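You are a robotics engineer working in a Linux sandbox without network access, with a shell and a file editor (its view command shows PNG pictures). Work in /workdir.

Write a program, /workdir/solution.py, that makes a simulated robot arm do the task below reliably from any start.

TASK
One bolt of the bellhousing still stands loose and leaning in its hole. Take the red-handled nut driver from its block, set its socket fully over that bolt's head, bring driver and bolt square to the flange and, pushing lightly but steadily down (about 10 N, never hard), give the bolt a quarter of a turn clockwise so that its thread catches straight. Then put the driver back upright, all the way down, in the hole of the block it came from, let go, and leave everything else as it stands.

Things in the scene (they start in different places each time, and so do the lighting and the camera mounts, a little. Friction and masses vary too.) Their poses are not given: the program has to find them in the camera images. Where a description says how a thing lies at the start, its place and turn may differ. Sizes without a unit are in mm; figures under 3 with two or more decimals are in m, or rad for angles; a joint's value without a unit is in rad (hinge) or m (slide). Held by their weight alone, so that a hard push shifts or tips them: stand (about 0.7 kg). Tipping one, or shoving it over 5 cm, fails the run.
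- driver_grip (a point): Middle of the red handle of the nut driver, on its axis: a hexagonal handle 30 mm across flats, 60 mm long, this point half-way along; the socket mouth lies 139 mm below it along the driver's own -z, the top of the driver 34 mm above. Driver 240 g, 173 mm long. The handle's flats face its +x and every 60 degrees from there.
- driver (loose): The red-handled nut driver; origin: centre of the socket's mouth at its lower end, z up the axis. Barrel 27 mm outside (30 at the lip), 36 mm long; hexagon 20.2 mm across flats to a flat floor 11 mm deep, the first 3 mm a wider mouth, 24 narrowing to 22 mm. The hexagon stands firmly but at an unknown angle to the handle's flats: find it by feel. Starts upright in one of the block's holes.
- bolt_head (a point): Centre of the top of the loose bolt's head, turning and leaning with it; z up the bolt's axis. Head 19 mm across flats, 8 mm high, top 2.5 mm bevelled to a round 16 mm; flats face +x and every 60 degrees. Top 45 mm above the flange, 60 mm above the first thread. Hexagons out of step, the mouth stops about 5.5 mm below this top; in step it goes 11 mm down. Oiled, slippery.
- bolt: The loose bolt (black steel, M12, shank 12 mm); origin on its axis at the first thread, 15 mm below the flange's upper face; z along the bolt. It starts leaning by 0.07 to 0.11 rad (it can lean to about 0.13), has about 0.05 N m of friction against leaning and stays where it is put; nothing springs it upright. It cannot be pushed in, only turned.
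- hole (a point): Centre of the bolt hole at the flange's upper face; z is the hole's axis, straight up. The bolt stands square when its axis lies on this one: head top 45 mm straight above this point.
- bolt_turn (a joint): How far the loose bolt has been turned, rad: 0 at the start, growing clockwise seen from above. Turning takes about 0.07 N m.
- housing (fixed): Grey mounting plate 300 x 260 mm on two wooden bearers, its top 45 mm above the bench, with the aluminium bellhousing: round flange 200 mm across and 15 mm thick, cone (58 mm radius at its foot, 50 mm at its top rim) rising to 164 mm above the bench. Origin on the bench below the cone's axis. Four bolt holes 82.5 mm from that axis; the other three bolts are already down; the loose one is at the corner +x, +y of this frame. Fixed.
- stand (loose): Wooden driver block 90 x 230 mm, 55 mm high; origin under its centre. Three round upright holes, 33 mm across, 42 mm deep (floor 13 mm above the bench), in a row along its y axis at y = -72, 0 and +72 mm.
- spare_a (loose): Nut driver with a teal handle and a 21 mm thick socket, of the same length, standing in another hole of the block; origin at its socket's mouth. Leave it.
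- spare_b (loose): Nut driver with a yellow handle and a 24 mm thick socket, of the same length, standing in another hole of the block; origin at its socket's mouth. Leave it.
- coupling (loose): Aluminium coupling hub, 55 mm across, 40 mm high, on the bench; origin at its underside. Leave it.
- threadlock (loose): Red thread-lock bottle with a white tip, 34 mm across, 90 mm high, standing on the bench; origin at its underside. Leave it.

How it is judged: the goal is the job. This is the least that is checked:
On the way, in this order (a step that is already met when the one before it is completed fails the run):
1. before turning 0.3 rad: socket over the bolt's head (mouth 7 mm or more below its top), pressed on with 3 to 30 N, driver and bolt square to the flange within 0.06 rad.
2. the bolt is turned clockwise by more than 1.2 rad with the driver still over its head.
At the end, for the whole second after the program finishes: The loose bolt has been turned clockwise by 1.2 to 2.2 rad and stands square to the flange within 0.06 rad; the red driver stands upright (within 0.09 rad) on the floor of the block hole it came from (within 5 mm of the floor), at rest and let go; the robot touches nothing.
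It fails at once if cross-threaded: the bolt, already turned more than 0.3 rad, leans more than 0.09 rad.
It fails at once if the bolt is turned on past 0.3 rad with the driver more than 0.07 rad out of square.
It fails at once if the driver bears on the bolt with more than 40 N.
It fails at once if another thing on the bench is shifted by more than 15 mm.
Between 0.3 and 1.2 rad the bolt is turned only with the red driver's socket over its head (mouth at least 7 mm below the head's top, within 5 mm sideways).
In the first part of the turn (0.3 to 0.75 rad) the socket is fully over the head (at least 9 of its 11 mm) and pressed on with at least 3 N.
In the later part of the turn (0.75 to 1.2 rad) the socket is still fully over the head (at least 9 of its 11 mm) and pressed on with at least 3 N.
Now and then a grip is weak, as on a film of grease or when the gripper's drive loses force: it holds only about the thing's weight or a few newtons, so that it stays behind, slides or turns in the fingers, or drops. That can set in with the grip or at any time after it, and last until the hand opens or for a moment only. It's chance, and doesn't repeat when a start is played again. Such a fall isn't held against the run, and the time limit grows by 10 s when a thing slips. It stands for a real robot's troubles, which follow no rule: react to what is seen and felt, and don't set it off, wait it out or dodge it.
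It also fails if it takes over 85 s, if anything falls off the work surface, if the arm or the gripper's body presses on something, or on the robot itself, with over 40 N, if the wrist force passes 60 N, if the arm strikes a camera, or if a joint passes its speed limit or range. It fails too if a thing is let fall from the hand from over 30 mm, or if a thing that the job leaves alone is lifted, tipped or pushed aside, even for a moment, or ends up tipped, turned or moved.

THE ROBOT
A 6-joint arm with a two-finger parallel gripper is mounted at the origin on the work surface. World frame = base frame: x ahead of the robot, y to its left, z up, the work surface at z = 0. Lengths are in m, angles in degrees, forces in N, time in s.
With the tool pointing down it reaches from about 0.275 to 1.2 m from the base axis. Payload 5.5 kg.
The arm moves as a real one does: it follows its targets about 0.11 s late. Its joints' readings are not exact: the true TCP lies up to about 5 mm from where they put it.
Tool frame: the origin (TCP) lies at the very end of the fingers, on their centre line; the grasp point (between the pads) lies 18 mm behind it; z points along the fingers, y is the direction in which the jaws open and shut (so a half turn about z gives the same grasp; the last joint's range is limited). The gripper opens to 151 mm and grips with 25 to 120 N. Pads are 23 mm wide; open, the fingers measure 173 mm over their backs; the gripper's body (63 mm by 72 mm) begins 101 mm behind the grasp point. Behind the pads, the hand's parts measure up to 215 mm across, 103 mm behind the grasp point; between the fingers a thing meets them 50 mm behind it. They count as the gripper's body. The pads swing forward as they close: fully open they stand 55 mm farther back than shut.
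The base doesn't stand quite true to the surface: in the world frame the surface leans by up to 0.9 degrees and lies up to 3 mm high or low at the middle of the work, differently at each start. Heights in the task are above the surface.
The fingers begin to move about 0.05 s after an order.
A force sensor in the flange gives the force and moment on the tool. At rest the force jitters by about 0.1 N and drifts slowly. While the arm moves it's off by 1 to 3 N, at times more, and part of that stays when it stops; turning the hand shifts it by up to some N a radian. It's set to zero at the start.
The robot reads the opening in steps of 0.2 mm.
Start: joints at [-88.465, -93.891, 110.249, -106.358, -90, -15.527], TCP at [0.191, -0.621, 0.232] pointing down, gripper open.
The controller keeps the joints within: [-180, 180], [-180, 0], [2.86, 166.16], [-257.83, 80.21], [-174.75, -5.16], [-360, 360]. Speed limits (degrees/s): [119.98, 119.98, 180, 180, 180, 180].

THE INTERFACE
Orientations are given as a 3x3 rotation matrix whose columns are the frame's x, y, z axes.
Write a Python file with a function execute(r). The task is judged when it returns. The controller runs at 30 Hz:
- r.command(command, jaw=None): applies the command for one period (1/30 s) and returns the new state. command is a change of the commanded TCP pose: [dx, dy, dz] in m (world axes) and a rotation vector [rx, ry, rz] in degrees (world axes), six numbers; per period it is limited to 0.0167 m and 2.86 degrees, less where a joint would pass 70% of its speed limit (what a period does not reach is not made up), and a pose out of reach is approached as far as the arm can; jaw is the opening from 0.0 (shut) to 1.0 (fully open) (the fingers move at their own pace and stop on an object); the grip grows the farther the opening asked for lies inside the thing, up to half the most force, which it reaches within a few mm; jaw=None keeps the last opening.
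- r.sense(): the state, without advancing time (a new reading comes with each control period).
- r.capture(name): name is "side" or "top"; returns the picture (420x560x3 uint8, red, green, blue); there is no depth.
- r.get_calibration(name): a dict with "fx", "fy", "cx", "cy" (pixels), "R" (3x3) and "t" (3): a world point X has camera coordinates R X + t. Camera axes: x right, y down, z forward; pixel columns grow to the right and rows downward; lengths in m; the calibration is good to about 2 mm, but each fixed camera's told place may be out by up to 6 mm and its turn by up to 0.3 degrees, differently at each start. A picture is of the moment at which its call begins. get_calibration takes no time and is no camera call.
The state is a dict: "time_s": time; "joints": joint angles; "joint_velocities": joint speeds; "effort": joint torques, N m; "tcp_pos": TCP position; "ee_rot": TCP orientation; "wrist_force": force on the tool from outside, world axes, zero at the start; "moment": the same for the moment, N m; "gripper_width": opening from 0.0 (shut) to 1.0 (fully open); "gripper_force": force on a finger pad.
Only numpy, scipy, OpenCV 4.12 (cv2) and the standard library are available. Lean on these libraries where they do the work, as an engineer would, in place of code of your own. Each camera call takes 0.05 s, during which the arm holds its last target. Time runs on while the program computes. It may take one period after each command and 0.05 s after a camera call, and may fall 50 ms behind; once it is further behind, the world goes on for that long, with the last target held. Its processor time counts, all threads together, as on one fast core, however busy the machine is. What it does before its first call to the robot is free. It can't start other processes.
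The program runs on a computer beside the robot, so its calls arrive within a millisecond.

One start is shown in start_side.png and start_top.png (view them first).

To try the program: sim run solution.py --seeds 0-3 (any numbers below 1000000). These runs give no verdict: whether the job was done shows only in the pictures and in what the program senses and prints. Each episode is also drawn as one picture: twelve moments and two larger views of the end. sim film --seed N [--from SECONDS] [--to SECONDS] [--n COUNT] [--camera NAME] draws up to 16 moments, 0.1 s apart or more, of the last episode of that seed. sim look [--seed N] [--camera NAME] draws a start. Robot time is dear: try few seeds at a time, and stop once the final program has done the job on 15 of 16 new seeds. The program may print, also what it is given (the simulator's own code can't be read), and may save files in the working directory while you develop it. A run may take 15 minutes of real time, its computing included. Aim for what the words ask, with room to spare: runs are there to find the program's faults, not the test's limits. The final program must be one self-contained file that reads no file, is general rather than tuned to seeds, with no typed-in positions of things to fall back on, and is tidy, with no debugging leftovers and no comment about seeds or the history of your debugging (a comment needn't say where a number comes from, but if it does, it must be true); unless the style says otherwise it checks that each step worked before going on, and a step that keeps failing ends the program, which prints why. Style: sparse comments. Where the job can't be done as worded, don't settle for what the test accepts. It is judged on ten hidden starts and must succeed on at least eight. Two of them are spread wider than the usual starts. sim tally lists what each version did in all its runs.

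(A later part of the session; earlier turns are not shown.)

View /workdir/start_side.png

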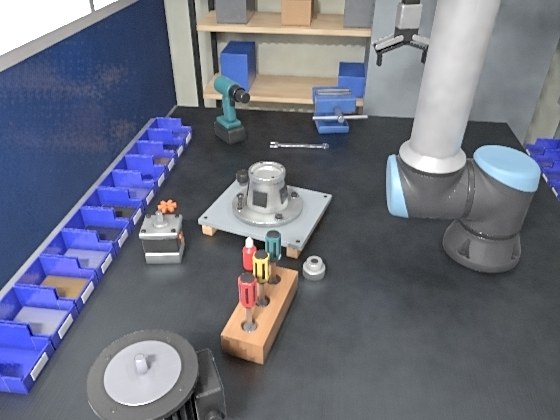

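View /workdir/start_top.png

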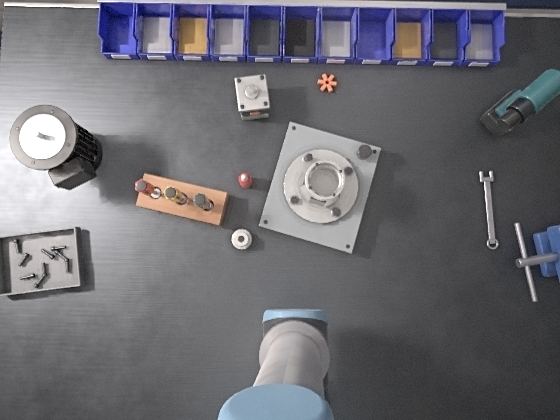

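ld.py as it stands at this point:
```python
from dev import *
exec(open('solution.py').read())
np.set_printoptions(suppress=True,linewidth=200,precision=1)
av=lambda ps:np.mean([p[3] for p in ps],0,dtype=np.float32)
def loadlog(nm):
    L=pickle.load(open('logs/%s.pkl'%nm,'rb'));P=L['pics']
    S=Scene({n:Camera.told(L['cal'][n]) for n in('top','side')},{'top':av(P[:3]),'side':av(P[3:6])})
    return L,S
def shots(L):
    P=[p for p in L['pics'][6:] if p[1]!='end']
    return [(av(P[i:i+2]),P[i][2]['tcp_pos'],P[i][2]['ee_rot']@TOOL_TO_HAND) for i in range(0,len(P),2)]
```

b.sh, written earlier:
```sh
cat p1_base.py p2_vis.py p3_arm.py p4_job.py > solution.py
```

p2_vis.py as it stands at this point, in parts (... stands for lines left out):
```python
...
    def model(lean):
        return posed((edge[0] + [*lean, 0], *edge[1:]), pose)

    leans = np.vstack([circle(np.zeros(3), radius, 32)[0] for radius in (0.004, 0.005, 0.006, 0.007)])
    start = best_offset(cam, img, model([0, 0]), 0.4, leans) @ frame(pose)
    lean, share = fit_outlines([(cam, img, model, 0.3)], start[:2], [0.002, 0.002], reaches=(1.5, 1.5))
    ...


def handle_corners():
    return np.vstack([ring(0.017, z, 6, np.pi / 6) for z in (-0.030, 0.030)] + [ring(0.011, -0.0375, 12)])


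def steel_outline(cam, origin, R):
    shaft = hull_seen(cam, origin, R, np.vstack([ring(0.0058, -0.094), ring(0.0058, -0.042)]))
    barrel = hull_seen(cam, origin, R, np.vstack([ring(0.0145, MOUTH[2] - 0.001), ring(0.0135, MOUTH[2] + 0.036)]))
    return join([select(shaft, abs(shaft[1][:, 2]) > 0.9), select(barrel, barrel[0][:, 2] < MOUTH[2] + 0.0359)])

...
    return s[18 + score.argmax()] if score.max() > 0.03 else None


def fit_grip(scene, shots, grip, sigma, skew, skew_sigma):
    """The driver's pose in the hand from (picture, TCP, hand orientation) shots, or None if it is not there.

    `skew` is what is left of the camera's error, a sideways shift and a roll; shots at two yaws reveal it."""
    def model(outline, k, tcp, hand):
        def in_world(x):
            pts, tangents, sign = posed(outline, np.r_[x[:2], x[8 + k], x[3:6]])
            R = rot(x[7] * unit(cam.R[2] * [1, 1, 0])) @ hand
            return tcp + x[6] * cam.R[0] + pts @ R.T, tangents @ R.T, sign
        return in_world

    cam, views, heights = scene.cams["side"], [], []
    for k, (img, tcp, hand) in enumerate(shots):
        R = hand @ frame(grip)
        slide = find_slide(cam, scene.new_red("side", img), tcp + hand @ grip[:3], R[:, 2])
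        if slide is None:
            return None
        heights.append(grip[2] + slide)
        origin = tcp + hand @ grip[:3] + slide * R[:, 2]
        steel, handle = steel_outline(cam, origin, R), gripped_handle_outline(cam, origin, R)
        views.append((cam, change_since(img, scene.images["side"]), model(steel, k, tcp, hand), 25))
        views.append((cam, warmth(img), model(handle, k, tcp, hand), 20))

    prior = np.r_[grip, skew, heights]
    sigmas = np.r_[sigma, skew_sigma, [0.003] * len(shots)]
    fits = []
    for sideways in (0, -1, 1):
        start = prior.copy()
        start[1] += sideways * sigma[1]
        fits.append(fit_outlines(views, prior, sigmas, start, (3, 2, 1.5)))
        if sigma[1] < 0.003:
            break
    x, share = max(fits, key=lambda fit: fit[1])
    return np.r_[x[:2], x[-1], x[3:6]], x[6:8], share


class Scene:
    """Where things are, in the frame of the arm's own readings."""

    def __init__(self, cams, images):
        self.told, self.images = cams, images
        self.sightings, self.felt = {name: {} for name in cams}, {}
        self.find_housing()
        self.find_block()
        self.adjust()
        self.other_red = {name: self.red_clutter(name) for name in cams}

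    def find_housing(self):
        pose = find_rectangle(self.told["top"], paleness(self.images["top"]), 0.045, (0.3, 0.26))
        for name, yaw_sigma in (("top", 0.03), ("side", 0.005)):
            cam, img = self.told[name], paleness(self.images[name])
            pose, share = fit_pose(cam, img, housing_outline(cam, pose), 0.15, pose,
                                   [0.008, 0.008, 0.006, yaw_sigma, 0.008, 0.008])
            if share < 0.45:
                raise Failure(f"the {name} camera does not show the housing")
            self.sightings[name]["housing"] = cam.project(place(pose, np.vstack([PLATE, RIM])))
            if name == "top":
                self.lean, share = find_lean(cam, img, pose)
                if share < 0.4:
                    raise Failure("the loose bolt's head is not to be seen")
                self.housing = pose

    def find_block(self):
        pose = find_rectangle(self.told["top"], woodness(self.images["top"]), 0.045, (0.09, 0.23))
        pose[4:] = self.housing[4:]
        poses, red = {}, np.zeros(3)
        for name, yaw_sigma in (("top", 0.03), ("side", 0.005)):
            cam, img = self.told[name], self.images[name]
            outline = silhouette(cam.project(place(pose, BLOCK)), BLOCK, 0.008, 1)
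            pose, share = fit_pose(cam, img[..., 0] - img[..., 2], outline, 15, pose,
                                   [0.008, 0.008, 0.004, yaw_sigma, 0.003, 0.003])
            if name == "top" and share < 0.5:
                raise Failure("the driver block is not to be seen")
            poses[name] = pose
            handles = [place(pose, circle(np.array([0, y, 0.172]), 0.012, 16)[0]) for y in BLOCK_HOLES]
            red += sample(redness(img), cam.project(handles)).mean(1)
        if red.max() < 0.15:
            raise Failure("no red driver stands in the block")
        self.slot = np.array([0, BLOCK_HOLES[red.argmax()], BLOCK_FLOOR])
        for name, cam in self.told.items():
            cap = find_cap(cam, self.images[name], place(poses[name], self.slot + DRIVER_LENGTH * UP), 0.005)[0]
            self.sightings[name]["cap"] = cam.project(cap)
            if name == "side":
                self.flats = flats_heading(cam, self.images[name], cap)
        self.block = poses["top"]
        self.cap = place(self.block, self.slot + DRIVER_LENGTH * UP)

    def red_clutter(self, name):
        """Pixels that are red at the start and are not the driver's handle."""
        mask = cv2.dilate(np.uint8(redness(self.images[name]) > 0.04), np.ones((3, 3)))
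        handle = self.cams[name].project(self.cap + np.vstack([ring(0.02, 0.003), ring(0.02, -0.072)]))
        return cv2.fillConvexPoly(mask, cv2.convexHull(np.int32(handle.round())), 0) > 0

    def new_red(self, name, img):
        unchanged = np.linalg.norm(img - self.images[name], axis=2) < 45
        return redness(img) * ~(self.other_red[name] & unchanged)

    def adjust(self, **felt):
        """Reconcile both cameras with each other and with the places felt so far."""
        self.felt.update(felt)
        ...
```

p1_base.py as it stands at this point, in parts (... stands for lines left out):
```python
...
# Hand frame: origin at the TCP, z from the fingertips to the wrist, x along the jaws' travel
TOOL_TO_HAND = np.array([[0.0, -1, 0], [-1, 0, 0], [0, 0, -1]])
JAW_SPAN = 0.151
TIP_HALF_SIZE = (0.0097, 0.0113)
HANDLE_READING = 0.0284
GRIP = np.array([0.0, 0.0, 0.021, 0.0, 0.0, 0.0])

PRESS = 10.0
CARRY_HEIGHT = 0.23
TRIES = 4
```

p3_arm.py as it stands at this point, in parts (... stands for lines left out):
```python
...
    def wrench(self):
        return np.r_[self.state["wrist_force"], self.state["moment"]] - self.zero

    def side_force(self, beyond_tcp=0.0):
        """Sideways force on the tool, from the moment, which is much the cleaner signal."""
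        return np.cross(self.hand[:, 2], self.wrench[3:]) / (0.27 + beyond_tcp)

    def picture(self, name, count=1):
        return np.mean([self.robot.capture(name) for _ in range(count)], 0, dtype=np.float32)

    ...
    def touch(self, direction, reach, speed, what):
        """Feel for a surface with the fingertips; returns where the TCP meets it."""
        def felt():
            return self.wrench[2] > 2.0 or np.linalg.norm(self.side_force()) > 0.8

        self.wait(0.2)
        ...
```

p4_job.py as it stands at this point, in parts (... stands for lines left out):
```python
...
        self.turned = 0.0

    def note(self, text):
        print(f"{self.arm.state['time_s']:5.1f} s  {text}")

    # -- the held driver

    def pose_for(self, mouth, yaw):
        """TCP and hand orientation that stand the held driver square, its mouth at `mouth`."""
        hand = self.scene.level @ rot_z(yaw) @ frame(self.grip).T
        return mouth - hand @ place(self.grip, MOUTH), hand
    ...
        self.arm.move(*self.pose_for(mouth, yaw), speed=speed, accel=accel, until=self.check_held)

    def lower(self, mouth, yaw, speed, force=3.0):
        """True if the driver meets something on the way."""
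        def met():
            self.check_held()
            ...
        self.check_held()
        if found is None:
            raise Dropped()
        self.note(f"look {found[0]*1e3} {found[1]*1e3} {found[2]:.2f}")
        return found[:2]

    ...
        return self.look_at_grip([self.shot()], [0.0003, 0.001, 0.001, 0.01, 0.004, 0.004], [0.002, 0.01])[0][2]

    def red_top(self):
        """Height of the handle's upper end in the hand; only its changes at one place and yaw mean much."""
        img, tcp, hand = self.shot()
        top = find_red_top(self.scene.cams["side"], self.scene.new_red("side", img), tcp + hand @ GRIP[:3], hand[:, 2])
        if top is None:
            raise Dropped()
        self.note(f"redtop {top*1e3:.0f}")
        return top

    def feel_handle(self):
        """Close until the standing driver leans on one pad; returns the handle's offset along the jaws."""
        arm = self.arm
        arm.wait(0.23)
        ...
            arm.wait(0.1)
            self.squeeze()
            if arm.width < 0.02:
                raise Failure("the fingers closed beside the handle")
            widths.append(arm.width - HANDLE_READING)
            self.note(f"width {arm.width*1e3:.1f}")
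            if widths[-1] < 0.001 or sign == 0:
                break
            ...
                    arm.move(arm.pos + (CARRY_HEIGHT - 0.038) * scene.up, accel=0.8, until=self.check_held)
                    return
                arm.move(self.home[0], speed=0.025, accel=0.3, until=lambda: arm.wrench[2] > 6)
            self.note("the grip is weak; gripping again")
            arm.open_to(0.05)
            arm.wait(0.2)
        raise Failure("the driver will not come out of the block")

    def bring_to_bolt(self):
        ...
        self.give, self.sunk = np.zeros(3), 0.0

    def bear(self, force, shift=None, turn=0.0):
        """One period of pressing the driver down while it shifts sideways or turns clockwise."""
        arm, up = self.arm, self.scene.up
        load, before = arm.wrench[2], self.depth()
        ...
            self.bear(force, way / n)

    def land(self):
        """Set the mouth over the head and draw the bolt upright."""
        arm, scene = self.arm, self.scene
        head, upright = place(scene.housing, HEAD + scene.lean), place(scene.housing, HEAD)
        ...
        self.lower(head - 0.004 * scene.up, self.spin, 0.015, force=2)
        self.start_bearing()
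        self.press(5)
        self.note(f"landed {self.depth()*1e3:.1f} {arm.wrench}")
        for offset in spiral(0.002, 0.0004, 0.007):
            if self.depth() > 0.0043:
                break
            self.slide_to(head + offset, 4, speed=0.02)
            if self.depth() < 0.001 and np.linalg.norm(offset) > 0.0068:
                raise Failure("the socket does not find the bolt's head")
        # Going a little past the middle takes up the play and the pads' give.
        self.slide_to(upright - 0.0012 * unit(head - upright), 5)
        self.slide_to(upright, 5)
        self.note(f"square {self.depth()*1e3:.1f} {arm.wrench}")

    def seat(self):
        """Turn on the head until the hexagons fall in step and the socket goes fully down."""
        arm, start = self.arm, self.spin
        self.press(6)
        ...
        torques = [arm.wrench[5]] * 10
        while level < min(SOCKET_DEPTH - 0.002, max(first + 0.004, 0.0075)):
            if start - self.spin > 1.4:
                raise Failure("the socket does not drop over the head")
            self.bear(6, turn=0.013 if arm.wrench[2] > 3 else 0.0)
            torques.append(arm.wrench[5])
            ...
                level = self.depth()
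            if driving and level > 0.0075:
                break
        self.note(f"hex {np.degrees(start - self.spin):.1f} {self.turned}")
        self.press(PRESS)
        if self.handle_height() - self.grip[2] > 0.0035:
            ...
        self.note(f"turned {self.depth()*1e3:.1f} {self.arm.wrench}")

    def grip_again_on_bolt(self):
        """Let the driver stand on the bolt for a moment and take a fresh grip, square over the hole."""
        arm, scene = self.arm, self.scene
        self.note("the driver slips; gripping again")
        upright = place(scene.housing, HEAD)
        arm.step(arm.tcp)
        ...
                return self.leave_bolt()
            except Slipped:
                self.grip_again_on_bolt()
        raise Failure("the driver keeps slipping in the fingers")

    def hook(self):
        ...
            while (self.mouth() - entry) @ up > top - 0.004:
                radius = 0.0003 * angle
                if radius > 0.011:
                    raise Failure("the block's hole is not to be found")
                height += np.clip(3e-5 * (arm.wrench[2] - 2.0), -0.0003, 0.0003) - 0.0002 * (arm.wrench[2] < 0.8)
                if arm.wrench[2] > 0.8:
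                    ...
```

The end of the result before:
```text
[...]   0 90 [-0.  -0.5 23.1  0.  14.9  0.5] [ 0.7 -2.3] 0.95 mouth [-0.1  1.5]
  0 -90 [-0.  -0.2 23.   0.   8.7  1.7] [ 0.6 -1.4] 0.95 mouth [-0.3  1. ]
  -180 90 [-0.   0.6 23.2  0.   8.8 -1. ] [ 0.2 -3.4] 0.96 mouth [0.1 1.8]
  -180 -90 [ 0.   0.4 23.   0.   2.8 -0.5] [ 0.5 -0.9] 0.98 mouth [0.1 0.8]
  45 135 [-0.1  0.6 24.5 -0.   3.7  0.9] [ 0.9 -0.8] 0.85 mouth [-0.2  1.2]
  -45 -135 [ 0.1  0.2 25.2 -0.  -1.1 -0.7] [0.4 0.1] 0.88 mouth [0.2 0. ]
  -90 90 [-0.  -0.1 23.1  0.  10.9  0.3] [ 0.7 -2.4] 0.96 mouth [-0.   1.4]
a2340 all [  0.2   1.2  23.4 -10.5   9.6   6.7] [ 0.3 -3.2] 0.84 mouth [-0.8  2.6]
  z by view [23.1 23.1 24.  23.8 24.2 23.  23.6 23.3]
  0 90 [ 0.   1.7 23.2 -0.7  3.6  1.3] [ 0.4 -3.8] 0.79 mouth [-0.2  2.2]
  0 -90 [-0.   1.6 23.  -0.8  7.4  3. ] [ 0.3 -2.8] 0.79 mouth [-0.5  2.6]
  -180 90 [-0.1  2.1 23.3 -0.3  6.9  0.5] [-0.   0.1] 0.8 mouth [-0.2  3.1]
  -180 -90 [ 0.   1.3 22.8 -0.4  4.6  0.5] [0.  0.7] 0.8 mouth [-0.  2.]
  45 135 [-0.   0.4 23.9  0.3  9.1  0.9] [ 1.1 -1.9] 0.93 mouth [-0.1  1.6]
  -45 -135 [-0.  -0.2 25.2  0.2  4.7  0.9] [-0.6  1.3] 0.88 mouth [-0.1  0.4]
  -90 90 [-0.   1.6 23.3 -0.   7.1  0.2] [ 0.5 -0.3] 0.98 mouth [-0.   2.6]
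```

```bash
cd /workdir; ls logs; cat > t17.py <<'E'
from ld import *
import sys
rows=[];ims=[]
for nm in sys.argv[1:]:
    log=pickle.load(open('logs/%s.pkl'%nm,'rb'))['log']
    i=[k for k,l in enumerate(log) if l['tag']=='square']
    if not i: continue
    seg=log[i[0]:i[0]+330]
    if len(seg)<330: continue
    g=lambda k:np.array([l[k] for l in seg])
    yaw=np.unwrap(np.arctan2(-g('ee_rot')[:,1,1],-g('ee_rot')[:,0,1]))
    rows.append((nm,np.c_[g('moment')[:,2]-g('moment')[0,2],(yaw[0]-yaw)*.05,np.clip((g('tcp_pos')[:,2]-g('tcp_pos')[0,2])*10,-.06,.02),g('wrist_force')[:,2]*.005]))
plot(np.arange(330)/30,rows,'p')
E
python3 t17.py $(ls logs | cut -c1-5)
```

View /workdir/pics/p.png

```text
4a14d.pkl
56438.pkl
7278f.pkl
820a3.pkl
8b6f7.pkl
a2340.pkl
b5426.pkl
ce6e4.pkl
```

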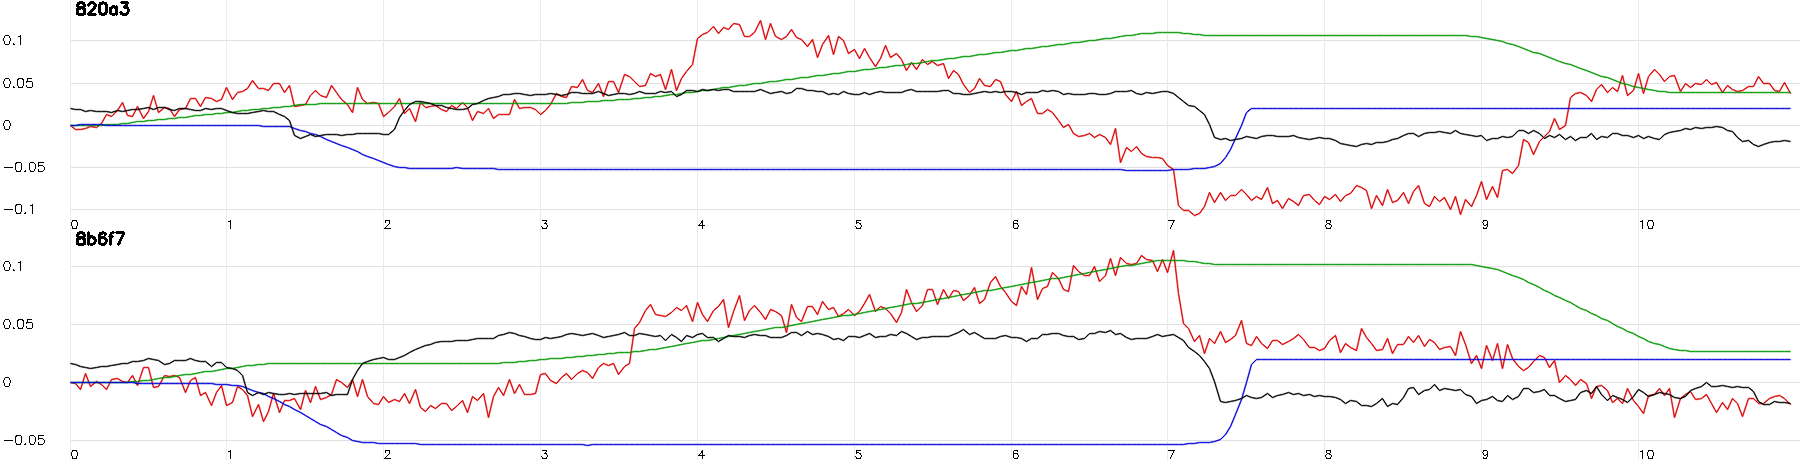

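```bash
cd /workdir; python3 - <<'E'
s=open('p2_vis.py').read()
s=s.replace("ring(0.011, -0.0375, 12)","ring(0.011, -0.0365, 12)").replace("MOUTH[2] - 0.001","MOUTH[2]")
a=s.index('def fit_grip');b=s.index('class Scene:')
s=s[:a]+'''def fit_grip(scene, shots, grip, sigma, skew, skew_sigma):
    """The driver's pose in the hand from (picture, TCP, hand orientation) shots, or None if it is not there.

    `skew` is what is left of the camera's error, a sideways shift and a roll; shots at two yaws reveal it.
    The driver may have slid along its axis by a different amount in each shot; the last one counts."""
    cam, views, slides = scene.cams["side"], [], []

    def model(outline, k, tcp, hand):
        def in_world(x):
            pts, tangents, sign = posed((outline[0] + x[8 + k] * UP, *outline[1:]), x[:6])
            R = rot(x[7] * unit(cam.R[2] * [1, 1, 0])) @ hand
            return tcp + x[6] * cam.R[0] + pts @ R.T, tangents @ R.T, sign
        return in_world

    for k, (img, tcp, hand) in enumerate(shots):
        R = hand @ frame(grip)
        slides.append(find_slide(cam, scene.new_red("side", img), tcp + hand @ grip[:3], R[:, 2]))
        if slides[k] is None:
            return None
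        origin = tcp + hand @ grip[:3] + slides[k] * R[:, 2]
        views.append((cam, change_since(img, scene.images["side"]), model(steel_outline(cam, origin, R), k, tcp, hand), 25))
        views.append((cam, warmth(img), model(gripped_handle_outline(cam, origin, R), k, tcp, hand), 20))

    prior, sigmas = np.r_[grip, skew, slides], np.r_[sigma, skew_sigma, [0.003] * len(shots)]
    x, share = fit_outlines(views, prior, sigmas, reaches=(3, 2, 1.5))
    if share < 0.6:
        # A slip may have swung the driver about the jaws' axis.
        sigmas[1:3], sigmas[4] = 0.005, 0.08
        for swing in (-0.12, -0.08, -0.04, 0.04, 0.08, 0.12):
            start = prior.copy()
            start[4] += swing
            other, other_share = fit_outlines(views, prior, sigmas, start, (3, 2, 1.5))
            if other_share > share + 0.08:
                x, share = other, other_share
    return np.r_[place(x, (x[-1] - SEEN_TOO_HIGH) * UP), x[3:6]], x[6:8], share


def frame_along(axis):
    turn = np.cross(UP, axis)
    return rot(turn / (np.linalg.norm(turn) + 1e-12) * np.arccos(np.clip(axis[2], -1, 1)))


def red_spots(red, count):
    n, _, stats, centres = cv2.connectedComponentsWithStats(cv2.dilate(np.uint8(red > 0.09), np.ones((3, 3))))
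    return [centres[i] for i in 1 + np.argsort(-stats[1:, cv2.CC_STAT_AREA])[:count] if stats[i, cv2.CC_STAT_AREA] > 60]


def find_fallen_driver(scene, images):
    """Middle of the handle and direction of the axis, however the driver lies; None if it is not seen."""
    cams = scene.cams
    red = {name: scene.new_red(name, img) for name, img in images.items()}
    change = {name: change_since(img, scene.images[name]) for name, img in images.items()}
    changed = {name: np.clip(np.linalg.norm(change[name], axis=2) / 35, 0, 1) for name in images}
    turn, rise = np.radians(np.mgrid[0:360:4, -40:91:5]).reshape(2, -1)
    axes = np.stack([np.cos(rise) * np.cos(turn), np.cos(rise) * np.sin(turn), np.sin(rise)], 1)
    found = []
    for spot in red_spots(red["top"], 2):
        heights = np.arange(0.012, 0.26, 0.002)[:, None]
        ray = cams["top"].on_plane(np.tile(spot, (len(heights), 1)), heights)
        side = sample(np.clip(red["side"], 0, 0.2), cams["side"].project(ray[:, None] + ring(0.006, 0, 6))).mean(1)
        middle = np.average(ray, 0, side ** 4) if side.max() > 0.08 else ray[2]
        usable = axes[scene.height(middle + MOUTH[2] * axes) > 0.002]
        score = 0
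        for name, cam in cams.items():
            def along(img, s, aside=0.0):
                across = aside * unit(np.cross(usable, cam.pos - middle))
                return sample(img, cam.project(middle + s[:, None] * usable[:, None] + across[:, None])).mean(1)

            steel = np.linspace(-0.135, -0.04, 20)
            beside = along(changed[name], steel[8:], 0.015) + along(changed[name], steel[8:], -0.015)
            score += along(changed[name], steel) - 0.3 * beside + 3 * along(np.clip(red[name], 0, 0.2), np.linspace(-0.03, 0.028, 9))
        for _ in range(5):
            axis = usable[score.argmax()]
            score[usable @ axis > 0.99] = -9
            found.append(refine_fallen_driver(cams, images, change, middle, axis))
    share, middle, axis = max(found, key=lambda f: f[0], default=(0, None, None))
    return (middle, axis) if share > 0.3 else None


def refine_fallen_driver(cams, images, change, middle, axis):
    R = frame_along(axis)

    def model(outline, shift):
        def in_world(x):
            turned = R @ rot([x[3], x[4], 0])
            return x[:3] + shift * x[5:8] + outline[0] @ turned.T, outline[1] @ turned.T, outline[2]
        return in_world

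    body = np.vstack([ring(0.0163, -0.03), ring(0.0163, 0.03), ring(0.011, -0.0365)])
    views = []
    for (name, cam), shift in zip(cams.items(), (1, -1)):
        views.append((cam, change[name], model(steel_outline(cam, middle, R), shift), 25))
        views.append((cam, warmth(images[name]), model(hull_seen(cam, middle, R, body, 1), shift), 20))
    x, share = fit_outlines(views, np.r_[middle, np.zeros(5)], [0.006] * 3 + [0.08] * 2 + [0.0007] * 3, reaches=(4, 3, 2, 1.5))
    return share, x[:3], (R @ rot([x[3], x[4], 0]))[:, 2]


'''+s[b:]
s=s.replace('''    def red_clutter(self''','''    def height(self, pts):
        return (pts - self.housing[:3]) @ self.up

    def clearance(self, pts):
        """Least gap between the points and the bench or the known things on it."""
        def gap(p, level_distance, top):
            return np.maximum(level_distance, p[:, 2] - top).min()

        def to_box(p, half):
            return (abs(p[:, :2]) - half).max(1)

        def to_post(p, centre, radius):
            return np.linalg.norm(p[:, :2] - centre[:2], axis=1) - radius

        h = (pts - self.housing[:3]) @ frame(self.housing)
        b = (pts - self.cap) @ self.level @ rot_z(self.block[3]) + self.slot + DRIVER_LENGTH * UP
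        gaps = [h[:, 2].min(), gap(h, to_box(h, [0.15, 0.13]), 0.045), gap(h, to_post(h, RIM, 0.1), HOLE[2]),
                gap(h, to_post(h, RIM, 0.058), RIM[2]), gap(h, to_post(h, HEAD, 0.018), HEAD[2]),
                gap(b, to_box(b, [0.045, 0.115]), 0.055)]
        gaps += [gap(b, to_post(b, np.array([0, y]), 0.018), 0.186) for y in BLOCK_HOLES if y != self.slot[1]]
        bottle = red_spots(self.other_red["top"] * redness(self.images["top"]), 1)
        gaps += [gap(pts, to_post(pts, self.cams["top"].on_plane(spot, 0.05), 0.022), 0.092) for spot in bottle]
        return min(gaps)

    def red_clutter(self''')
s=s.replace('''            if name == "top":
                self.lean, share = find_lean(cam, img, pose)
                if share < 0.4:
                    raise Failure("the loose bolt's head is not to be seen")
                self.housing = pose
''','''            if name == "top":
                self.housing = self.housing_from_above = pose
                self.find_bolt(self.images["top"])

    def find_bolt(self, img):
        self.lean, share = find_lean(self.told["top"], paleness(img), self.housing_from_above)
        if share < 0.4:
            raise Failure("the loose bolt's head is not to be seen")
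''')
s=s.replace("(0.004, 0.005, 0.006, 0.007)","np.arange(8) * 0.001")
s=s.replace("    n, _, stats, centres","    _, _, stats, centres")
open('p2_vis.py','w').write(s)

s=open('p1_base.py').read()
s=s.replace("PRESS = 10.0","SEEN_TOO_HIGH = 0.0015  # by this much the side camera puts the handle above where touch does\nPRESS = 10.0").replace("TIP_HALF_SIZE","SENSOR_TO_TCP = 0.35\nTIP_HALF_SIZE")
open('p1_base.py','w').write(s)

s=open('p3_arm.py').read()
a=s.index('    def side_force');b=s.index('    def picture')
s=s[:a]+'''    def side_force(self, point=None):
        """Level force at a point on the tool (the TCP if none), from the moment, which is much the cleaner signal."""
        lever = -SENSOR_TO_TCP * self.hand[:, 2] + (0 if point is None else point - self.tcp)
        wrench = self.wrench
        return np.cross(wrench[3:] - np.cross(lever, wrench[2] * UP), UP) / lever[2]

'''+s[b:]
s=s.replace("self.side_force()) > 0.8","self.side_force()) > 0.6")
open('p3_arm.py','w').write(s)
E
cat > p4_job.py <<'E'
# ---------------------------------------------------------------- job

class Job:
    def __init__(self, robot):
        self.arm = Arm(robot)
        self.parking = self.arm.pos, self.arm.R
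        cams = {name: Camera.told(robot.get_calibration(name)) for name in ("top", "side")}
        self.scene = Scene(cams, {name: self.arm.picture(name, 3) for name in cams})
        self.grip = GRIP.copy()
        self.skew = np.zeros(2)
        self.home = None
        self.turned = 0.0

    def note(self, text):
        print(f"{self.arm.state['time_s']:5.1f} s  {text}")

    # -- the held driver

    def pose_for(self, mouth, yaw):
        """TCP and hand orientation that stand the held driver square, its mouth at `mouth`."""
        hand = self.scene.level @ rot_z(yaw) @ frame(self.grip).T
        return mouth - hand @ place(self.grip, MOUTH), hand

    def mouth(self):
        return self.arm.tcp + self.arm.hand @ place(self.grip, MOUTH)

    def check_held(self):
        if self.arm.width < 0.02:
            raise Dropped()

    def grip_is_firm(self):
        return self.arm.state["gripper_force"] > 30 and self.arm.width < self.grip_width + 0.001

    def squeeze(self):
        for width in np.arange(self.arm.width, 0.022, -0.002):
            self.arm.open_to(width)
            self.arm.step()
        self.arm.open_to(0)
        self.arm.wait(0.2)
        self.grip_width = self.arm.width

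    def yield_sideways(self):
        return 0.0001 * np.clip(self.arm.side_force(self.mouth()), -3, 3)

    def lift(self, height, speed=0.42):
        self.arm.move(self.arm.pos + height * self.scene.up, speed=speed, accel=0.8, until=self.check_held)

    def carry(self, mouth, yaw, speed=0.42, accel=1.0):
        self.arm.move(*self.pose_for(mouth, yaw), speed=speed, accel=accel, until=self.check_held)

    def lower(self, mouth, yaw, speed, force=3.0):
        """True if the driver meets something on the way."""
        def met():
            self.check_held()
            return self.arm.wrench[2] > force

        if not self.arm.move(*self.pose_for(mouth, yaw), speed=speed, accel=0.25, until=met):
            return False
        self.arm.step(self.arm.tcp, self.arm.hand)
        return True

    def shot(self):
        self.check_held()
        return self.arm.picture("side", 2), self.arm.tcp, self.arm.hand

    def look_at_grip(self, shots, sigma, skew_sigma):
        found = fit_grip(self.scene, shots, self.grip, sigma, self.skew, skew_sigma)
        self.arm.step()
        self.check_held()
        if found is None:
            raise Dropped()
        self.note(f"look {found[0]*1e3} {found[1]*1e3} {found[2]:.2f}") #D
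        return found[:2]

    def slide(self):
        """How far up between the fingers the side camera finds the handle from where it should be."""
        grip, _ = self.look_at_grip([self.shot()], [0.0003, 0.001, 1e-5, 0.01, 0.004, 0.004], [0.002, 0.01])
        return grip[2] - self.grip[2]

    def red_top(self):
        """Height of the handle's upper end in the hand; only its changes at one place and yaw mean much."""
        img, tcp, hand = self.shot()
        top = find_red_top(self.scene.cams["side"], self.scene.new_red("side", img), tcp + hand @ GRIP[:3], hand[:, 2])
        if top is None:
            raise Dropped()
        self.note(f"redtop {top*1e3:.0f}") #D
        return top

    # -- finding things by touch

    def feel_housing(self):
        arm, scene = self.arm, self.scene
        axes, rim = frame(scene.housing), place(scene.housing, RIM)
        x, y, up = axes.T
        arm.open_to(0)
        arm.move(np.r_[arm.pos[:2], max(arm.pos[2], 0.25)])
        for out, half in ((-y, TIP_HALF_SIZE[1]), (x, TIP_HALF_SIZE[0])):
            radius = RIM_RADIUS + half
            start = rim + (radius + 0.022) * out
            arm.move(start + 0.016 * up, axes)
            arm.move(start - 0.012 * up, accel=0.6)
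            rim = rim + ((arm.touch(-out, 0.044, 0.025, "housing") - rim) @ out - radius) * out
            arm.move(arm.pos + 0.005 * out)
            arm.move(arm.pos + 0.024 * up)
        arm.move(rim + 0.044 * x + 0.01 * up)
        rim = rim + ((arm.touch(-up, 0.022, 0.01, "housing") - rim) @ up) * up
        arm.move(arm.pos + 0.09 * up)
        self.note(f"housing felt {(rim - place(scene.housing, RIM)) * 1e3}") #D
        scene.adjust(rim=rim)

    def feel_handle(self):
        """Close until the standing driver leans on one pad; returns the handle's offset along the jaws."""
        arm = self.arm
        arm.wait(0.23)
        arm.tare()
        jaws, width = arm.hand[:, 0], arm.width

        def push():
            arm.open_to(width)
            arm.step()
            return arm.side_force() @ jaws

        while width > 0.033:
            width -= 0.001
            if abs(push()) > 0.11 or arm.state["gripper_force"] > 0.03:
                met, width = arm.width, max(width - 0.0015, 0.032)
                # The first touch is a knock that rings both ways; only the steady push tells the side.
                steady = np.median([push() for _ in range(11)][6:])
                self.note(f"close {met*1e3:.1f} {steady:.2f}") #D
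                if abs(steady) > 0.055:
                    return np.sign(steady) * (met - 0.0312) / 2
        return 0.0

    def feel_driver(self, yaw):
        """Touch the cap's top, and the handle's side with the jaws across the next flats.

        Returns the level direction in which its place is still uncertain."""
        arm, scene, up = self.arm, self.scene, self.scene.up
        across = scene.level @ rot_z(yaw - np.copysign(np.pi / 3, yaw - scene.block[3]))
        arm.open_to(0)
        arm.move(scene.cap + 0.055 * up, across)
        arm.move(scene.cap + 0.013 * up, accel=0.6)
        cap = arm.touch(-up, 0.025, 0.011, "driver")
        arm.move(cap + 0.004 * up)
        arm.open_to(0.06)
        arm.wait(0.4)
        arm.move(cap - 0.019 * up, accel=0.6)
        cap = cap + self.feel_handle() * across[:, 0]
        arm.open_to(0.058)
        self.note(f"cap {(cap - scene.cap)*1e3}") #D
        scene.adjust(cap=cap)
        return across[:, 1]

    # -- taking the driver

    def grasp(self, yaw, unknown):
        """Grip the standing driver on its flats; returns the yaw of the grip."""
        arm, scene = self.arm, self.scene
        tcp, hand = self.pose_for(scene.cap - DRIVER_LENGTH * scene.up, yaw)
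        arm.move(tcp, hand, accel=0.6)
        unknown = hand[:, 0] if unknown is None else unknown
        scene.cap = scene.cap + self.feel_handle() * unknown / (unknown @ hand[:, 0])
        arm.open_to(0.038)
        twist, excess = 0.0, []
        for sign in (1, -1, 0):
            arm.move(*self.pose_for(scene.cap - DRIVER_LENGTH * scene.up, yaw + twist), accel=0.4)
            arm.wait(0.1)
            self.squeeze()
            if arm.width < 0.02:
                raise Failure("the fingers closed beside the handle")
            excess.append(arm.width - HANDLE_READING)
            self.note(f"width {arm.width*1e3:.1f}") #D
            if excess[-1] < 0.0009 or sign == 0 or arm.state["gripper_force"] < 30:
                break
            # Too wide a grip means the pads are askew to the flats; which way is found by trying.
            twist = sign * min(0.5, 90 * excess[0])
            arm.open_to(0.042)
            arm.wait(0.2)
        for _ in range(8):
            arm.step(arm.pos + self.yield_sideways())
        return yaw + twist

    def pick(self):
        arm, scene = self.arm, self.scene
        self.grip, unknown = GRIP.copy(), None
        yaw = scene.block[3] + wrap(scene.flats - scene.block[3], np.pi / 3)
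        if self.home is None:
            unknown = self.feel_driver(yaw)
        else:
            arm.move(scene.cap + 0.025 * scene.up, scene.level @ rot_z(yaw))
        for _ in range(TRIES):
            yaw = self.home_yaw = self.grasp(yaw, unknown)
            self.home, self.home_hand, self.home_top = self.mouth(), arm.hand, self.red_top()
            if self.grip_is_firm():
                self.lift(0.025, speed=0.06)
                arm.settle()
                if self.grip_is_firm() and self.red_top() > self.home_top - 0.0045:
                    return self.lift(CARRY_HEIGHT - BLOCK_FLOOR - 0.025)
                self.lower(self.home, yaw, 0.025, force=5)
            self.note("the grip is weak; gripping again")
            arm.open_to(0.05)
            arm.wait(0.2)
            unknown = None
        raise Failure("the driver will not come out of the block")

    def bring_to_bolt(self):
        """Hover over the head and measure, from two sides, how the driver sits in the hand."""
        arm, scene = self.arm, self.scene
        head = place(scene.housing, HEAD + scene.lean)
        facing = wrap(heading(scene.cams["side"].pos - head) - np.pi / 2, np.pi)
        # With the jaws along the lean, the pads draw the bolt upright without relying on friction.
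        self.spin = facing + np.pi / 4 + wrap(scene.housing[3] + heading(scene.lean) - facing - np.pi / 4, np.pi)
        first, second = sorted((facing, facing + np.pi / 2), key=lambda yaw: -abs(yaw - self.spin))
        sigma, skew_sigma = [0.0003, 0.002, 1e-5, 0.005, 0.012, 0.003], [0.0015, 0.004]
        self.carry(head + (CARRY_HEIGHT - HEAD[2]) * scene.up, first)
        self.carry(head + 0.06 * scene.up, first, accel=0.8)
        arm.settle()
        arm.tare(2)
        shots = [self.shot()]
        self.grip[2] = min(GRIP[2], self.look_at_grip(shots, sigma, skew_sigma)[0][2])
        self.lower(head + 0.018 * scene.up, second, 0.04, force=5)
        arm.settle()
        self.grip, self.skew = self.look_at_grip(shots + [self.shot()], sigma, skew_sigma)
        if self.grip[2] > GRIP[2] - 0.0025:
            self.grip[2] = GRIP[2]
            self.home = self.home + self.home_hand @ (place(self.grip, MOUTH) - place(GRIP, MOUTH))

    # -- on the bolt

    def depth(self):
        return (place(self.scene.housing, HEAD) - self.mouth()) @ self.scene.up

    def start_bearing(self):
        self.spot = self.arm.pos + self.arm.R @ place(self.grip, MOUTH)
        self.give, self.sunk = np.zeros(3), 0.0

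    def bear(self, force, shift=None, turn=0.0):
        """One period of pressing the driver down while it shifts sideways or turns clockwise."""
        arm, up = self.arm, self.scene.up
        load, before = arm.wrench[2], self.depth()
        self.spot = self.spot + np.clip((1.8e-5 if load > 1.5 else 4e-5) * (load - force), -0.0003, 0.0006) * up
        self.spin -= turn
        if shift is None:
            # The arm gives under load; keep its measured place on the commanded line.
            lag = arm.pos - arm.tcp
            self.give += 0.15 * (np.clip(lag - (lag @ up) * up, -0.0012, 0.0012) - self.give)
        else:
            self.spot = self.spot + shift
        tcp, hand = self.pose_for(self.spot, self.spin)
        arm.step(tcp + self.give, hand)
        self.check_held()
        loaded = min(load, arm.wrench[2]) > 1.8
        if self.depth() > SOCKET_DEPTH + 0.005 or loaded and not self.grip_is_firm():
            raise Slipped()
        # Sinking under load suggests that the handle slides up between the pads.
        self.sunk = max(0.0, 0.995 * self.sunk + (self.depth() - before) * loaded)
        if self.sunk > 0.003:
            self.sunk = 0.0
            if self.slide() > 0.0025:
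                raise Slipped()

    def press(self, force):
        steady = 0
        for _ in range(150):
            self.bear(force)
            steady = steady + 1 if abs(self.arm.wrench[2] - force) < 1.3 else 0
            if steady >= 5:
                return
        raise Slipped()

    def shift_to(self, target, force, speed=0.01):
        way = target - self.spot
        way -= (way @ self.scene.up) * self.scene.up
        n = int(np.linalg.norm(way) / speed / DT) + 1
        for _ in range(n):
            self.bear(force, way / n)

    def land(self):
        """Set the mouth over the head and draw the bolt upright."""
        arm, scene = self.arm, self.scene
        head, upright = place(scene.housing, HEAD + scene.lean), place(scene.housing, HEAD)
        self.carry(head + 0.005 * scene.up, self.spin, speed=0.03, accel=0.25)
        arm.settle()
        arm.tare()
        self.lower(head - 0.004 * scene.up, self.spin, 0.015, force=2)
        self.start_bearing()
        self.press(5)
        self.note(f"landed {self.depth()*1e3:.1f} {arm.wrench}") #D
        for offset in spiral(0.002, 0.0005, 0.007):
            if self.depth() > 0.0043 or self.depth() > 0.002 and np.linalg.norm(offset) > 0.0045:
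                break
            self.shift_to(head + offset, 4, speed=0.02)
        else:
            raise Failure("the socket does not find the bolt's head")
        # Going a little past the middle takes up the play and the pads' give.
        self.shift_to(upright - 0.25 * (head - upright), 5)
        self.shift_to(upright, 5)
        self.note(f"square {self.depth()*1e3:.1f} {arm.wrench}") #D

    def seat(self):
        """Turn on the head until the hexagons fall in step and the socket goes fully down."""
        arm, start = self.arm, self.spin
        self.press(6)
        first = level = self.depth()
        while level < 0.0085 and level < max(first + 0.004, 0.007):
            if start - self.spin > np.radians(70):
                if level < 0.0068:
                    raise Failure("the socket does not drop over the head")
                # A whole flat has gone by without a drop, so the hexagons were in step all along.
                self.turned += start - self.spin - SOCKET_PLAY / 2
                break
            self.bear(6, turn=0.013 if arm.wrench[2] > 3 else 0.0)
            if self.depth() > level + 0.001:
                self.press(6)
                level = self.depth()
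        self.note(f"hex {np.degrees(start - self.spin):.1f}") #D
        self.press(PRESS)
        if self.slide() > 0.004:
            raise Slipped()
        self.note(f"socket {1000 * self.depth():.1f} mm over the head")

    def turn(self):
        """Make up the quarter turn. The socket's play ends where the torque steps up."""
        arm, start, before = self.arm, self.spin, self.turned
        angles, torques, play = [0.0] * 4, [arm.wrench[5]] * 4, SOCKET_PLAY * (before < 0.1)
        while self.turned < np.pi / 2:
            early = start - self.spin < SOCKET_PLAY + 0.1
            self.bear(PRESS, turn=(0.01 if early else 0.016) * (arm.wrench[2] > 0.65 * PRESS))
            if arm.wrench[2] < 0.8 and self.grip_is_firm():
                # The load is gone: the socket drops only now, and has not been driving the bolt.
                self.turned = before
                raise Slipped()
            if early:
                angles.append(max(0.0, start - self.spin - 0.03))
                torques.append(arm.wrench[5])
            if early and len(torques) > 8:
                steps = np.correlate(torques, [-0.25] * 4 + [0.25] * 4, "valid")
                play = angles[steps.argmax() + 4]
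            self.turned = before + max(0.0, start - self.spin - play)
        self.press(PRESS)
        self.note(f"play {np.degrees(play):.1f} step {steps.max():.3f} depth {self.depth()*1e3:.1f}") #D
        self.note(f"bolt turned by {np.degrees(self.turned):.0f} degrees")

    def grip_again_on_bolt(self):
        """Let the driver stand on the bolt for a moment and take a fresh grip, square over the hole."""
        arm, scene = self.arm, self.scene
        self.note("the driver slips; gripping again")
        upright = place(scene.housing, HEAD)
        arm.step(arm.tcp)
        arm.move(*self.pose_for(upright - self.depth() * scene.up, self.spin), speed=0.015, accel=0.2)
        arm.wait(0.1)
        arm.open_to(0.04)
        arm.wait(0.15)
        self.grip = GRIP.copy()
        arm.move(*self.pose_for(upright - 0.008 * scene.up, self.spin), speed=0.1, accel=0.5)
        arm.wait(0.15)
        arm.tare(3)
        arm.zero[2] -= DRIVER_WEIGHT
        self.squeeze()
        self.grip[2] += self.slide()
        self.start_bearing()

    def leave_bolt(self):
        arm = self.arm
        for _ in range(6):
            self.bear(4, turn=-0.012)
        for _ in range(20):
            self.bear(-12)
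        self.lift(0.01, speed=0.05)
        arm.settle()
        slide = self.slide()
        if slide < -0.004 or not self.grip_is_firm():
            self.grip[2] += slide
            self.lower(place(self.scene.housing, HEAD - 0.012 * UP), self.spin, 0.02)
            raise Slipped()
        self.lift(CARRY_HEIGHT - HEAD[2] + self.depth())

    def start_bolt(self):
        for attempt in range(TRIES + 1):
            try:
                if attempt == 0:
                    self.land()
                if not self.bolt_is_started():
                    self.seat()
                    self.turn()
                return self.leave_bolt()
            except Slipped:
                self.grip_again_on_bolt()
        raise Failure("the driver keeps slipping in the fingers")

    def bolt_is_started(self):
        return self.turned > np.pi / 2 - 0.08

    # -- putting the driver back

    def insert(self, yaw):
        """From just above the block down to the hole's floor, feeling round for the hole if need be."""
        arm, up = self.arm, self.scene.up
        arm.settle()
        arm.tare()
        entry = self.home + (BLOCK_HOLE_DEPTH - 0.009) * up
        if self.lower(entry, yaw, 0.02):
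            self.note("feeling for the block's hole")
            top = height = (self.mouth() - entry) @ up
            offsets, offset = spiral(0.002, 0.0006, 0.012), np.zeros(3)
            while (self.mouth() - entry) @ up > top - 0.004:
                load = arm.wrench[2]
                height += np.clip(3e-5 * (load - 2.5), -0.0003, 0.0003) - 0.0002 * (load < 1)
                offset = next(offsets, None) if load > 1 else offset
                if offset is None:
                    raise Failure("the block's hole is not to be found")
                arm.step(*self.pose_for(entry + offset + height * up, yaw))
                self.check_held()
        while arm.wrench[2] < 3.5 + 0.6 * min(8, np.linalg.norm(arm.side_force(self.mouth()))):
            left = (self.mouth() - self.home) @ up
            if left < -0.015:
                break
            arm.step(arm.pos - (0.0012 if left > 0.012 else 0.0003) * up + self.yield_sideways())
            self.check_held()
        self.note(f"down {(self.mouth() - self.home)*1e3} {arm.wrench}") #D
        arm.step(arm.tcp)
        arm.wait(0.1)
        arm.open_to(0.052)
        arm.wait(0.35)
        arm.move(arm.pos + 0.085 * arm.R[:, 2], accel=0.8)

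    def put_back(self):
        up, yaw = self.scene.up, self.home_yaw
        self.carry(self.home + (CARRY_HEIGHT - BLOCK_FLOOR) * up, yaw)
        self.carry(self.home + (BLOCK_HOLE_DEPTH + 0.05) * up, yaw, accel=0.8)
        self.arm.settle()
        self.grip[2] = min(self.grip[2], GRIP[2] + self.red_top() - self.home_top + 0.003)
        self.carry(self.home + (BLOCK_HOLE_DEPTH + 0.009) * up, yaw, speed=0.1, accel=0.5)
        self.insert(yaw)

    def driver_is_home(self):
        """Whether the side camera shows the cap where it was at the start; if so, note how the flats now face."""
        scene, cam = self.scene, self.scene.cams["side"]
        self.arm.wait(0.3)
        img, seen = self.arm.picture("side", 3), scene.sightings["side"]["cap"]
        cap, share = find_cap(cam, img, cam.on_plane(seen, scene.cap[2]), 0.008)
        self.note(f"home {cam.project(cap) - seen} {share:.2f}") #D
        if share < 0.4 or np.linalg.norm(cam.project(cap) - seen) > 2.5:
            return False
        scene.flats = flats_heading(cam, img, cap)
        return True

    # -- after a drop

    def plan_pick_up(self, middle, axis):
        """Hand pose and grip for the fallen driver, the hand leaning toward its cap as far as there is room."""
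        fingers = np.array([[x * side, y * front, z] for side in (-1, 1) for front in (-1, 0, 1) for x, y, z in (
            (0.025, 0.012, 0.003), (0.036, 0.012, 0.003), (0.04, 0.012, 0.03), (0.06, 0.022, 0.05), (0.06, 0.025, 0.09),
            (0.0, 0.035, 0.12), (0.05, 0.035, 0.12), (0.04, 0.04, 0.2), (0.06, 0.06, 0.3))])
        rise, plans = np.arcsin(axis[2]), []
        for lean in np.radians([42, 30, 18, 6]):
            for along in (0.0, -0.012, 0.012):
                for turn in ([0.0] if rise < 1.2 else np.arange(6) * np.pi / 6):
                    bend = max(0.0, np.pi / 2 - lean - rise)
                    jaws = unit(np.cross(UP + [1e-6, 0, 0], axis)) @ rot(turn * axis)
                    if jaws @ self.parking[1][:, 0] < 0:
                        jaws, bend = -jaws, -bend
                    wrist = rot(-bend * jaws) @ axis
                    hand = np.column_stack([jaws, np.cross(wrist, jaws), wrist])
                    tcp = middle + along * axis - (0.008 if bend else GRIP[2]) * wrist
                    room = self.scene.clearance(tcp + fingers @ hand.T)
                    reach = np.linalg.norm((tcp + 0.42 * wrist)[:2])
                    if abs(bend) < 1.5 and 0.36 < reach < 1.05:
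                        grip = np.r_[(middle - tcp) @ hand, 0, bend, 0]
                        plans.append((min(room, 0.004) + 0.001 * lean - 0.03 * abs(along), tcp, hand, grip))
        if not plans or max(p[0] for p in plans) < -0.004:
            raise Failure("the fallen driver lies where the fingers cannot reach it")
        return max(plans, key=lambda plan: plan[0])[1:]

    def retrieve(self):
        """Find the driver wherever it has come to rest and stand it in its hole."""
        arm, scene, up = self.arm, self.scene, self.scene.up
        self.note("the driver has left the hand; looking for it")
        arm.open_to(0.052)
        arm.move(np.r_[arm.pos[:2], max(arm.pos[2], 0.34)])
        arm.move(np.r_[self.parking[0][:2], 0.34], self.parking[1], speed=0.48, accel=1.5)
        images = {name: arm.picture(name, 3) for name in scene.cams}
        found = find_fallen_driver(scene, images)
        if found is None:
            raise Failure("the fallen driver is not to be seen")
        middle, axis = found
        self.note(f"fallen {middle*1e3} {axis*100}") #D
        if np.linalg.norm(middle + CAP[2] * axis - scene.cap) < 0.012:
            return
        tcp, hand, self.grip = self.plan_pick_up(middle, axis)
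        self.note(f"plan {tcp*1e3} {self.grip*1e3}") #D
        near = tcp + 0.05 * hand[:, 2]
        arm.move(np.r_[near[:2], 0.3], hand, speed=0.48, accel=1.5)
        arm.settle()
        arm.move(near, accel=0.8)
        arm.settle()
        arm.tare()
        if arm.move(tcp, speed=0.03, accel=0.25, until=lambda: arm.wrench[2] > 4):
            arm.move(arm.tcp + 0.004 * up)
            self.grip[:3] = (middle - arm.pos) @ hand
        self.grip[0] = 0.0
        self.squeeze()
        arm.move(np.r_[arm.pos[:2], 0.37], accel=0.6, until=self.check_held)

        # The hand leans out across the row of holes, away from the base.
        yaw = scene.block[3] - np.copysign(np.pi / 2, self.grip[4])
        above = self.home + (CARRY_HEIGHT - BLOCK_FLOOR) * up
        if abs(wrap(heading(hand[:, 0]), 2 * np.pi) - yaw) > 2.4:
            arm.move((arm.pos + self.pose_for(above, yaw)[0]) / 2, rot_z(0), until=self.check_held)
        self.carry(above, yaw)
        arm.settle()
        self.grip, _ = self.look_at_grip([self.shot()], [0.0003, 0.003, 0.003, 0.005, 0.04, 0.003], [0.0005, 0.002])
        self.carry(self.home + (BLOCK_HOLE_DEPTH + 0.012) * up, yaw, accel=0.6)
        self.insert(yaw)
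        arm.move(arm.pos + 0.05 * up)

    def run(self):
        self.feel_housing()
        in_block = True
        for _ in range(TRIES + 2):
            try:
                if in_block:
                    self.pick()
                    self.bring_to_bolt()
                    self.start_bolt()
                    self.put_back()
                else:
                    self.retrieve()
                in_block = self.driver_is_home()
            except Dropped:
                in_block = False
            if in_block and self.bolt_is_started():
                return self.note("done")
        raise Failure("the driver keeps leaving the fingers")


def execute(r):
    try:
        Job(r).run()
    except Failure as why:
        print("Stopped:", why)
E
sed -i '/^def hook2/d;/^Job.hook2/d' run.py
sh b.sh; sim run run.py --seeds 2,3,8,9 | grep -v -e redtop
```

```text
seed 2: ran (53.28 s, 0.25 s of it while the program computed)
  peaks (forces smoothed over 0.04 s; joint_speed as a share of its limit): {'wrist_N': 20.1, 'joint_speed': 0.43}
  printed:
    LOG 56438
     10.2 s  housing felt [-7.  -9.5 -1.8]
     16.1 s  close 38.3 0.11
     16.1 s  cap [3.2 2.  3.3]
     18.8 s  close 36.3 -0.22
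     19.6 s  width 29.7
     20.8 s  width 28.5
     25.5 s  look [-0.   0.3 18.8  0.7 -4.3 -1.4] [0.6 2.6] 0.75
     27.4 s  look [-0.   1.3 20.7  0.7  5.1 -1.7] [0.6 2.2] 0.83
     29.8 s  landed 2.9 [ 0.2 -0.1  4.1 -0.  -0.2 -0. ]
     32.3 s  square 5.6 [-0.  -1.2  6.3 -0.7  0.1 -0. ]
     34.3 s  hex 18.6
     34.9 s  look [-0.   1.2 21.5  1.   5.8 -2.4] [0.6 1.2] 0.86
     34.9 s  socket 10.8 mm over the head
     39.2 s  play 9.2 step 0.052 depth 10.8
     39.2 s  bolt turned by 91 degrees
     40.7 s  look [-0.   1.3 22.9  0.6  4.7 -2.7] [0.6 4.7] 0.88
     47.8 s  down [-0.2 -0.   0.1] [-0.7 -0.6  4.1 -0.   0.3  0. ]
     49.1 s  home [-0.8  2.1] 0.78
     49.1 s  done
       LEAN start [ 1.1 -4.8] end [-0.7 -0.5] rad 0.016 0.96
seed 3: ran (53.28 s, 0.47 s of it while the program computed)
  peaks (forces smoothed over 0.04 s; joint_speed as a share of its limit): {'wrist_N': 17.3, 'joint_speed': 0.43}
  printed:
    LOG b5426
     10.5 s  housing felt [-0.4 -6.6 -3.5]
     17.0 s  close 35.4 0.16
     17.0 s  cap [1.8 1.8 4.9]
     19.7 s  close 35.4 0.22
     20.4 s  width 28.5
     25.7 s  look [-0.  -0.2 19.2  0.4 -2.2 -1.6] [0.8 2.9] 0.69
     27.6 s  look [-0.   1.5 20.8  0.4  3.4 -2. ] [0.9 2.5] 0.78
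     30.7 s  landed 5.8 [ 0.6 -1.3  4.1 -0.6 -0.4 -0. ]
     31.6 s  square 5.3 [-0.5 -1.5  6.5 -0.7  0.2 -0. ]
     34.3 s  hex 32.8
     34.8 s  look [-0.   1.6 23.7  0.5  2.8 -2.6] [1.3 7.6] 0.76
     34.8 s  socket 10.8 mm over the head
     39.2 s  play 11.5 step 0.037 depth 10.8
     39.2 s  bolt turned by 90 degrees
     40.7 s  look [-0.   1.4 21.6 -0.1  4.2 -1.8] [1.5 6.9] 0.83
     48.2 s  down [-0.3 -0.1  0.1] [-0.3 -0.6  3.8 -0.1  0.2 -0. ]
     49.6 s  home [0.1 0. ] 0.85
     49.6 s  done
       LEAN start [-1.8 -4.5] end [-0.3  0.3] rad 0.007 0.96
seed 8: ran (50.4 s, 0.43 s of it while the program computed)
  peaks (forces smoothed over 0.04 s; joint_speed as a share of its limit): {'wrist_N': 15.21, 'joint_speed': 0.43}
  printed:
    LOG 01b00
     10.5 s  housing felt [ 2.8 -1.6 -0.6]
     16.6 s  close 36.3 0.14
     16.6 s  cap [1.9 2.  3.2]
     19.6 s  width 28.5
     24.3 s  look [ 0.   0.2 19.4 -1.1 -7.4  1.5] [-0.4 -2.7] 0.73
     26.2 s  look [ 0.   0.7 20.4 -1.1  3.   1.4] [-0.4 -3.3] 0.73
     28.4 s  landed 5.3 [ 0.4  0.5  4.2  0.3 -0.3 -0. ]
     29.1 s  square 5.4 [-0.2 -1.2  5.4 -0.7  0.  -0. ]
     31.6 s  hex 28.3
     32.1 s  look [ 0.   0.6 21.4 -0.8  2.7  0.7] [-0.2  1. ] 0.67
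     32.1 s  socket 10.9 mm over the head
     36.5 s  play 12.0 step 0.050 depth 10.9
     36.5 s  bolt turned by 91 degrees
     38.0 s  look [ 0.   0.6 21.2 -1.6  3.6  1.6] [-0.9 -1.6] 0.76
     45.1 s  down [-0.3 -0.1  0.1] [-0.7  0.   4.1 -0.1  0.3 -0. ]
     46.5 s  home [ 0.2 -0.1] 1.00
     46.5 s  done
       LEAN start [-1.7 -3.9] end [-1.   0.3] rad 0.019 0.89
seed 9: ran (51.07 s, 0.5 s of it while the program computed)
  peaks (forces smoothed over 0.04 s; joint_speed as a share of its limit): {'wrist_N': 18.33, 'joint_speed': 0.43}
  printed:
    LOG 1b0a5
     10.4 s  housing felt [ -3.2 -10.4   3. ]
     16.6 s  close 36.3 0.21
     16.6 s  cap [1.8 2.3 2.6]
     19.6 s  width 28.5
     24.3 s  look [  0.   -0.7  17.3  -1.1 -13.3   1.1] [-0.5 -1.8] 0.67
     26.2 s  look [ 0.1  2.2 20.  -1.2 -6.9  0.8] [-0.4 -2.3] 0.78
     28.9 s  landed 5.9 [ 1.1 -0.8  4.2 -0.4 -0.4  0. ]
     29.7 s  square 5.4 [ 1.5 -1.   6.7 -0.5 -0.6  0. ]
     32.4 s  hex 32.0
     32.9 s  look [ 0.1  2.  20.  -1.3 -4.7  0.9] [ -1. -16.] 0.62
     32.9 s  socket 10.9 mm over the head
     37.3 s  play 12.6 step 0.050 depth 10.9
     37.3 s  bolt turned by 90 degrees
     38.8 s  look [ 0.1  1.9 19.6 -1.4 -8.7  0.4] [-0.5 -0.9] 0.65
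     45.8 s  down [-0.2 -0.1  0.1] [-1.   0.   4.3  0.   0.3 -0. ]
     47.2 s  home [0.2 0.1] 0.80
     47.2 s  done
       LEAN start [ 2.2 -4.2] end [-0.7  0.6] rad 0.017 0.85
seed 2 drawn, picture: /workdir/pics/film_40_2.png
seed 3 drawn, picture: /workdir/pics/film_40_3.png
seed 8 drawn, picture: /workdir/pics/film_40_8.png
seed 9 drawn, picture: /workdir/pics/film_40_9.png
4 run
```

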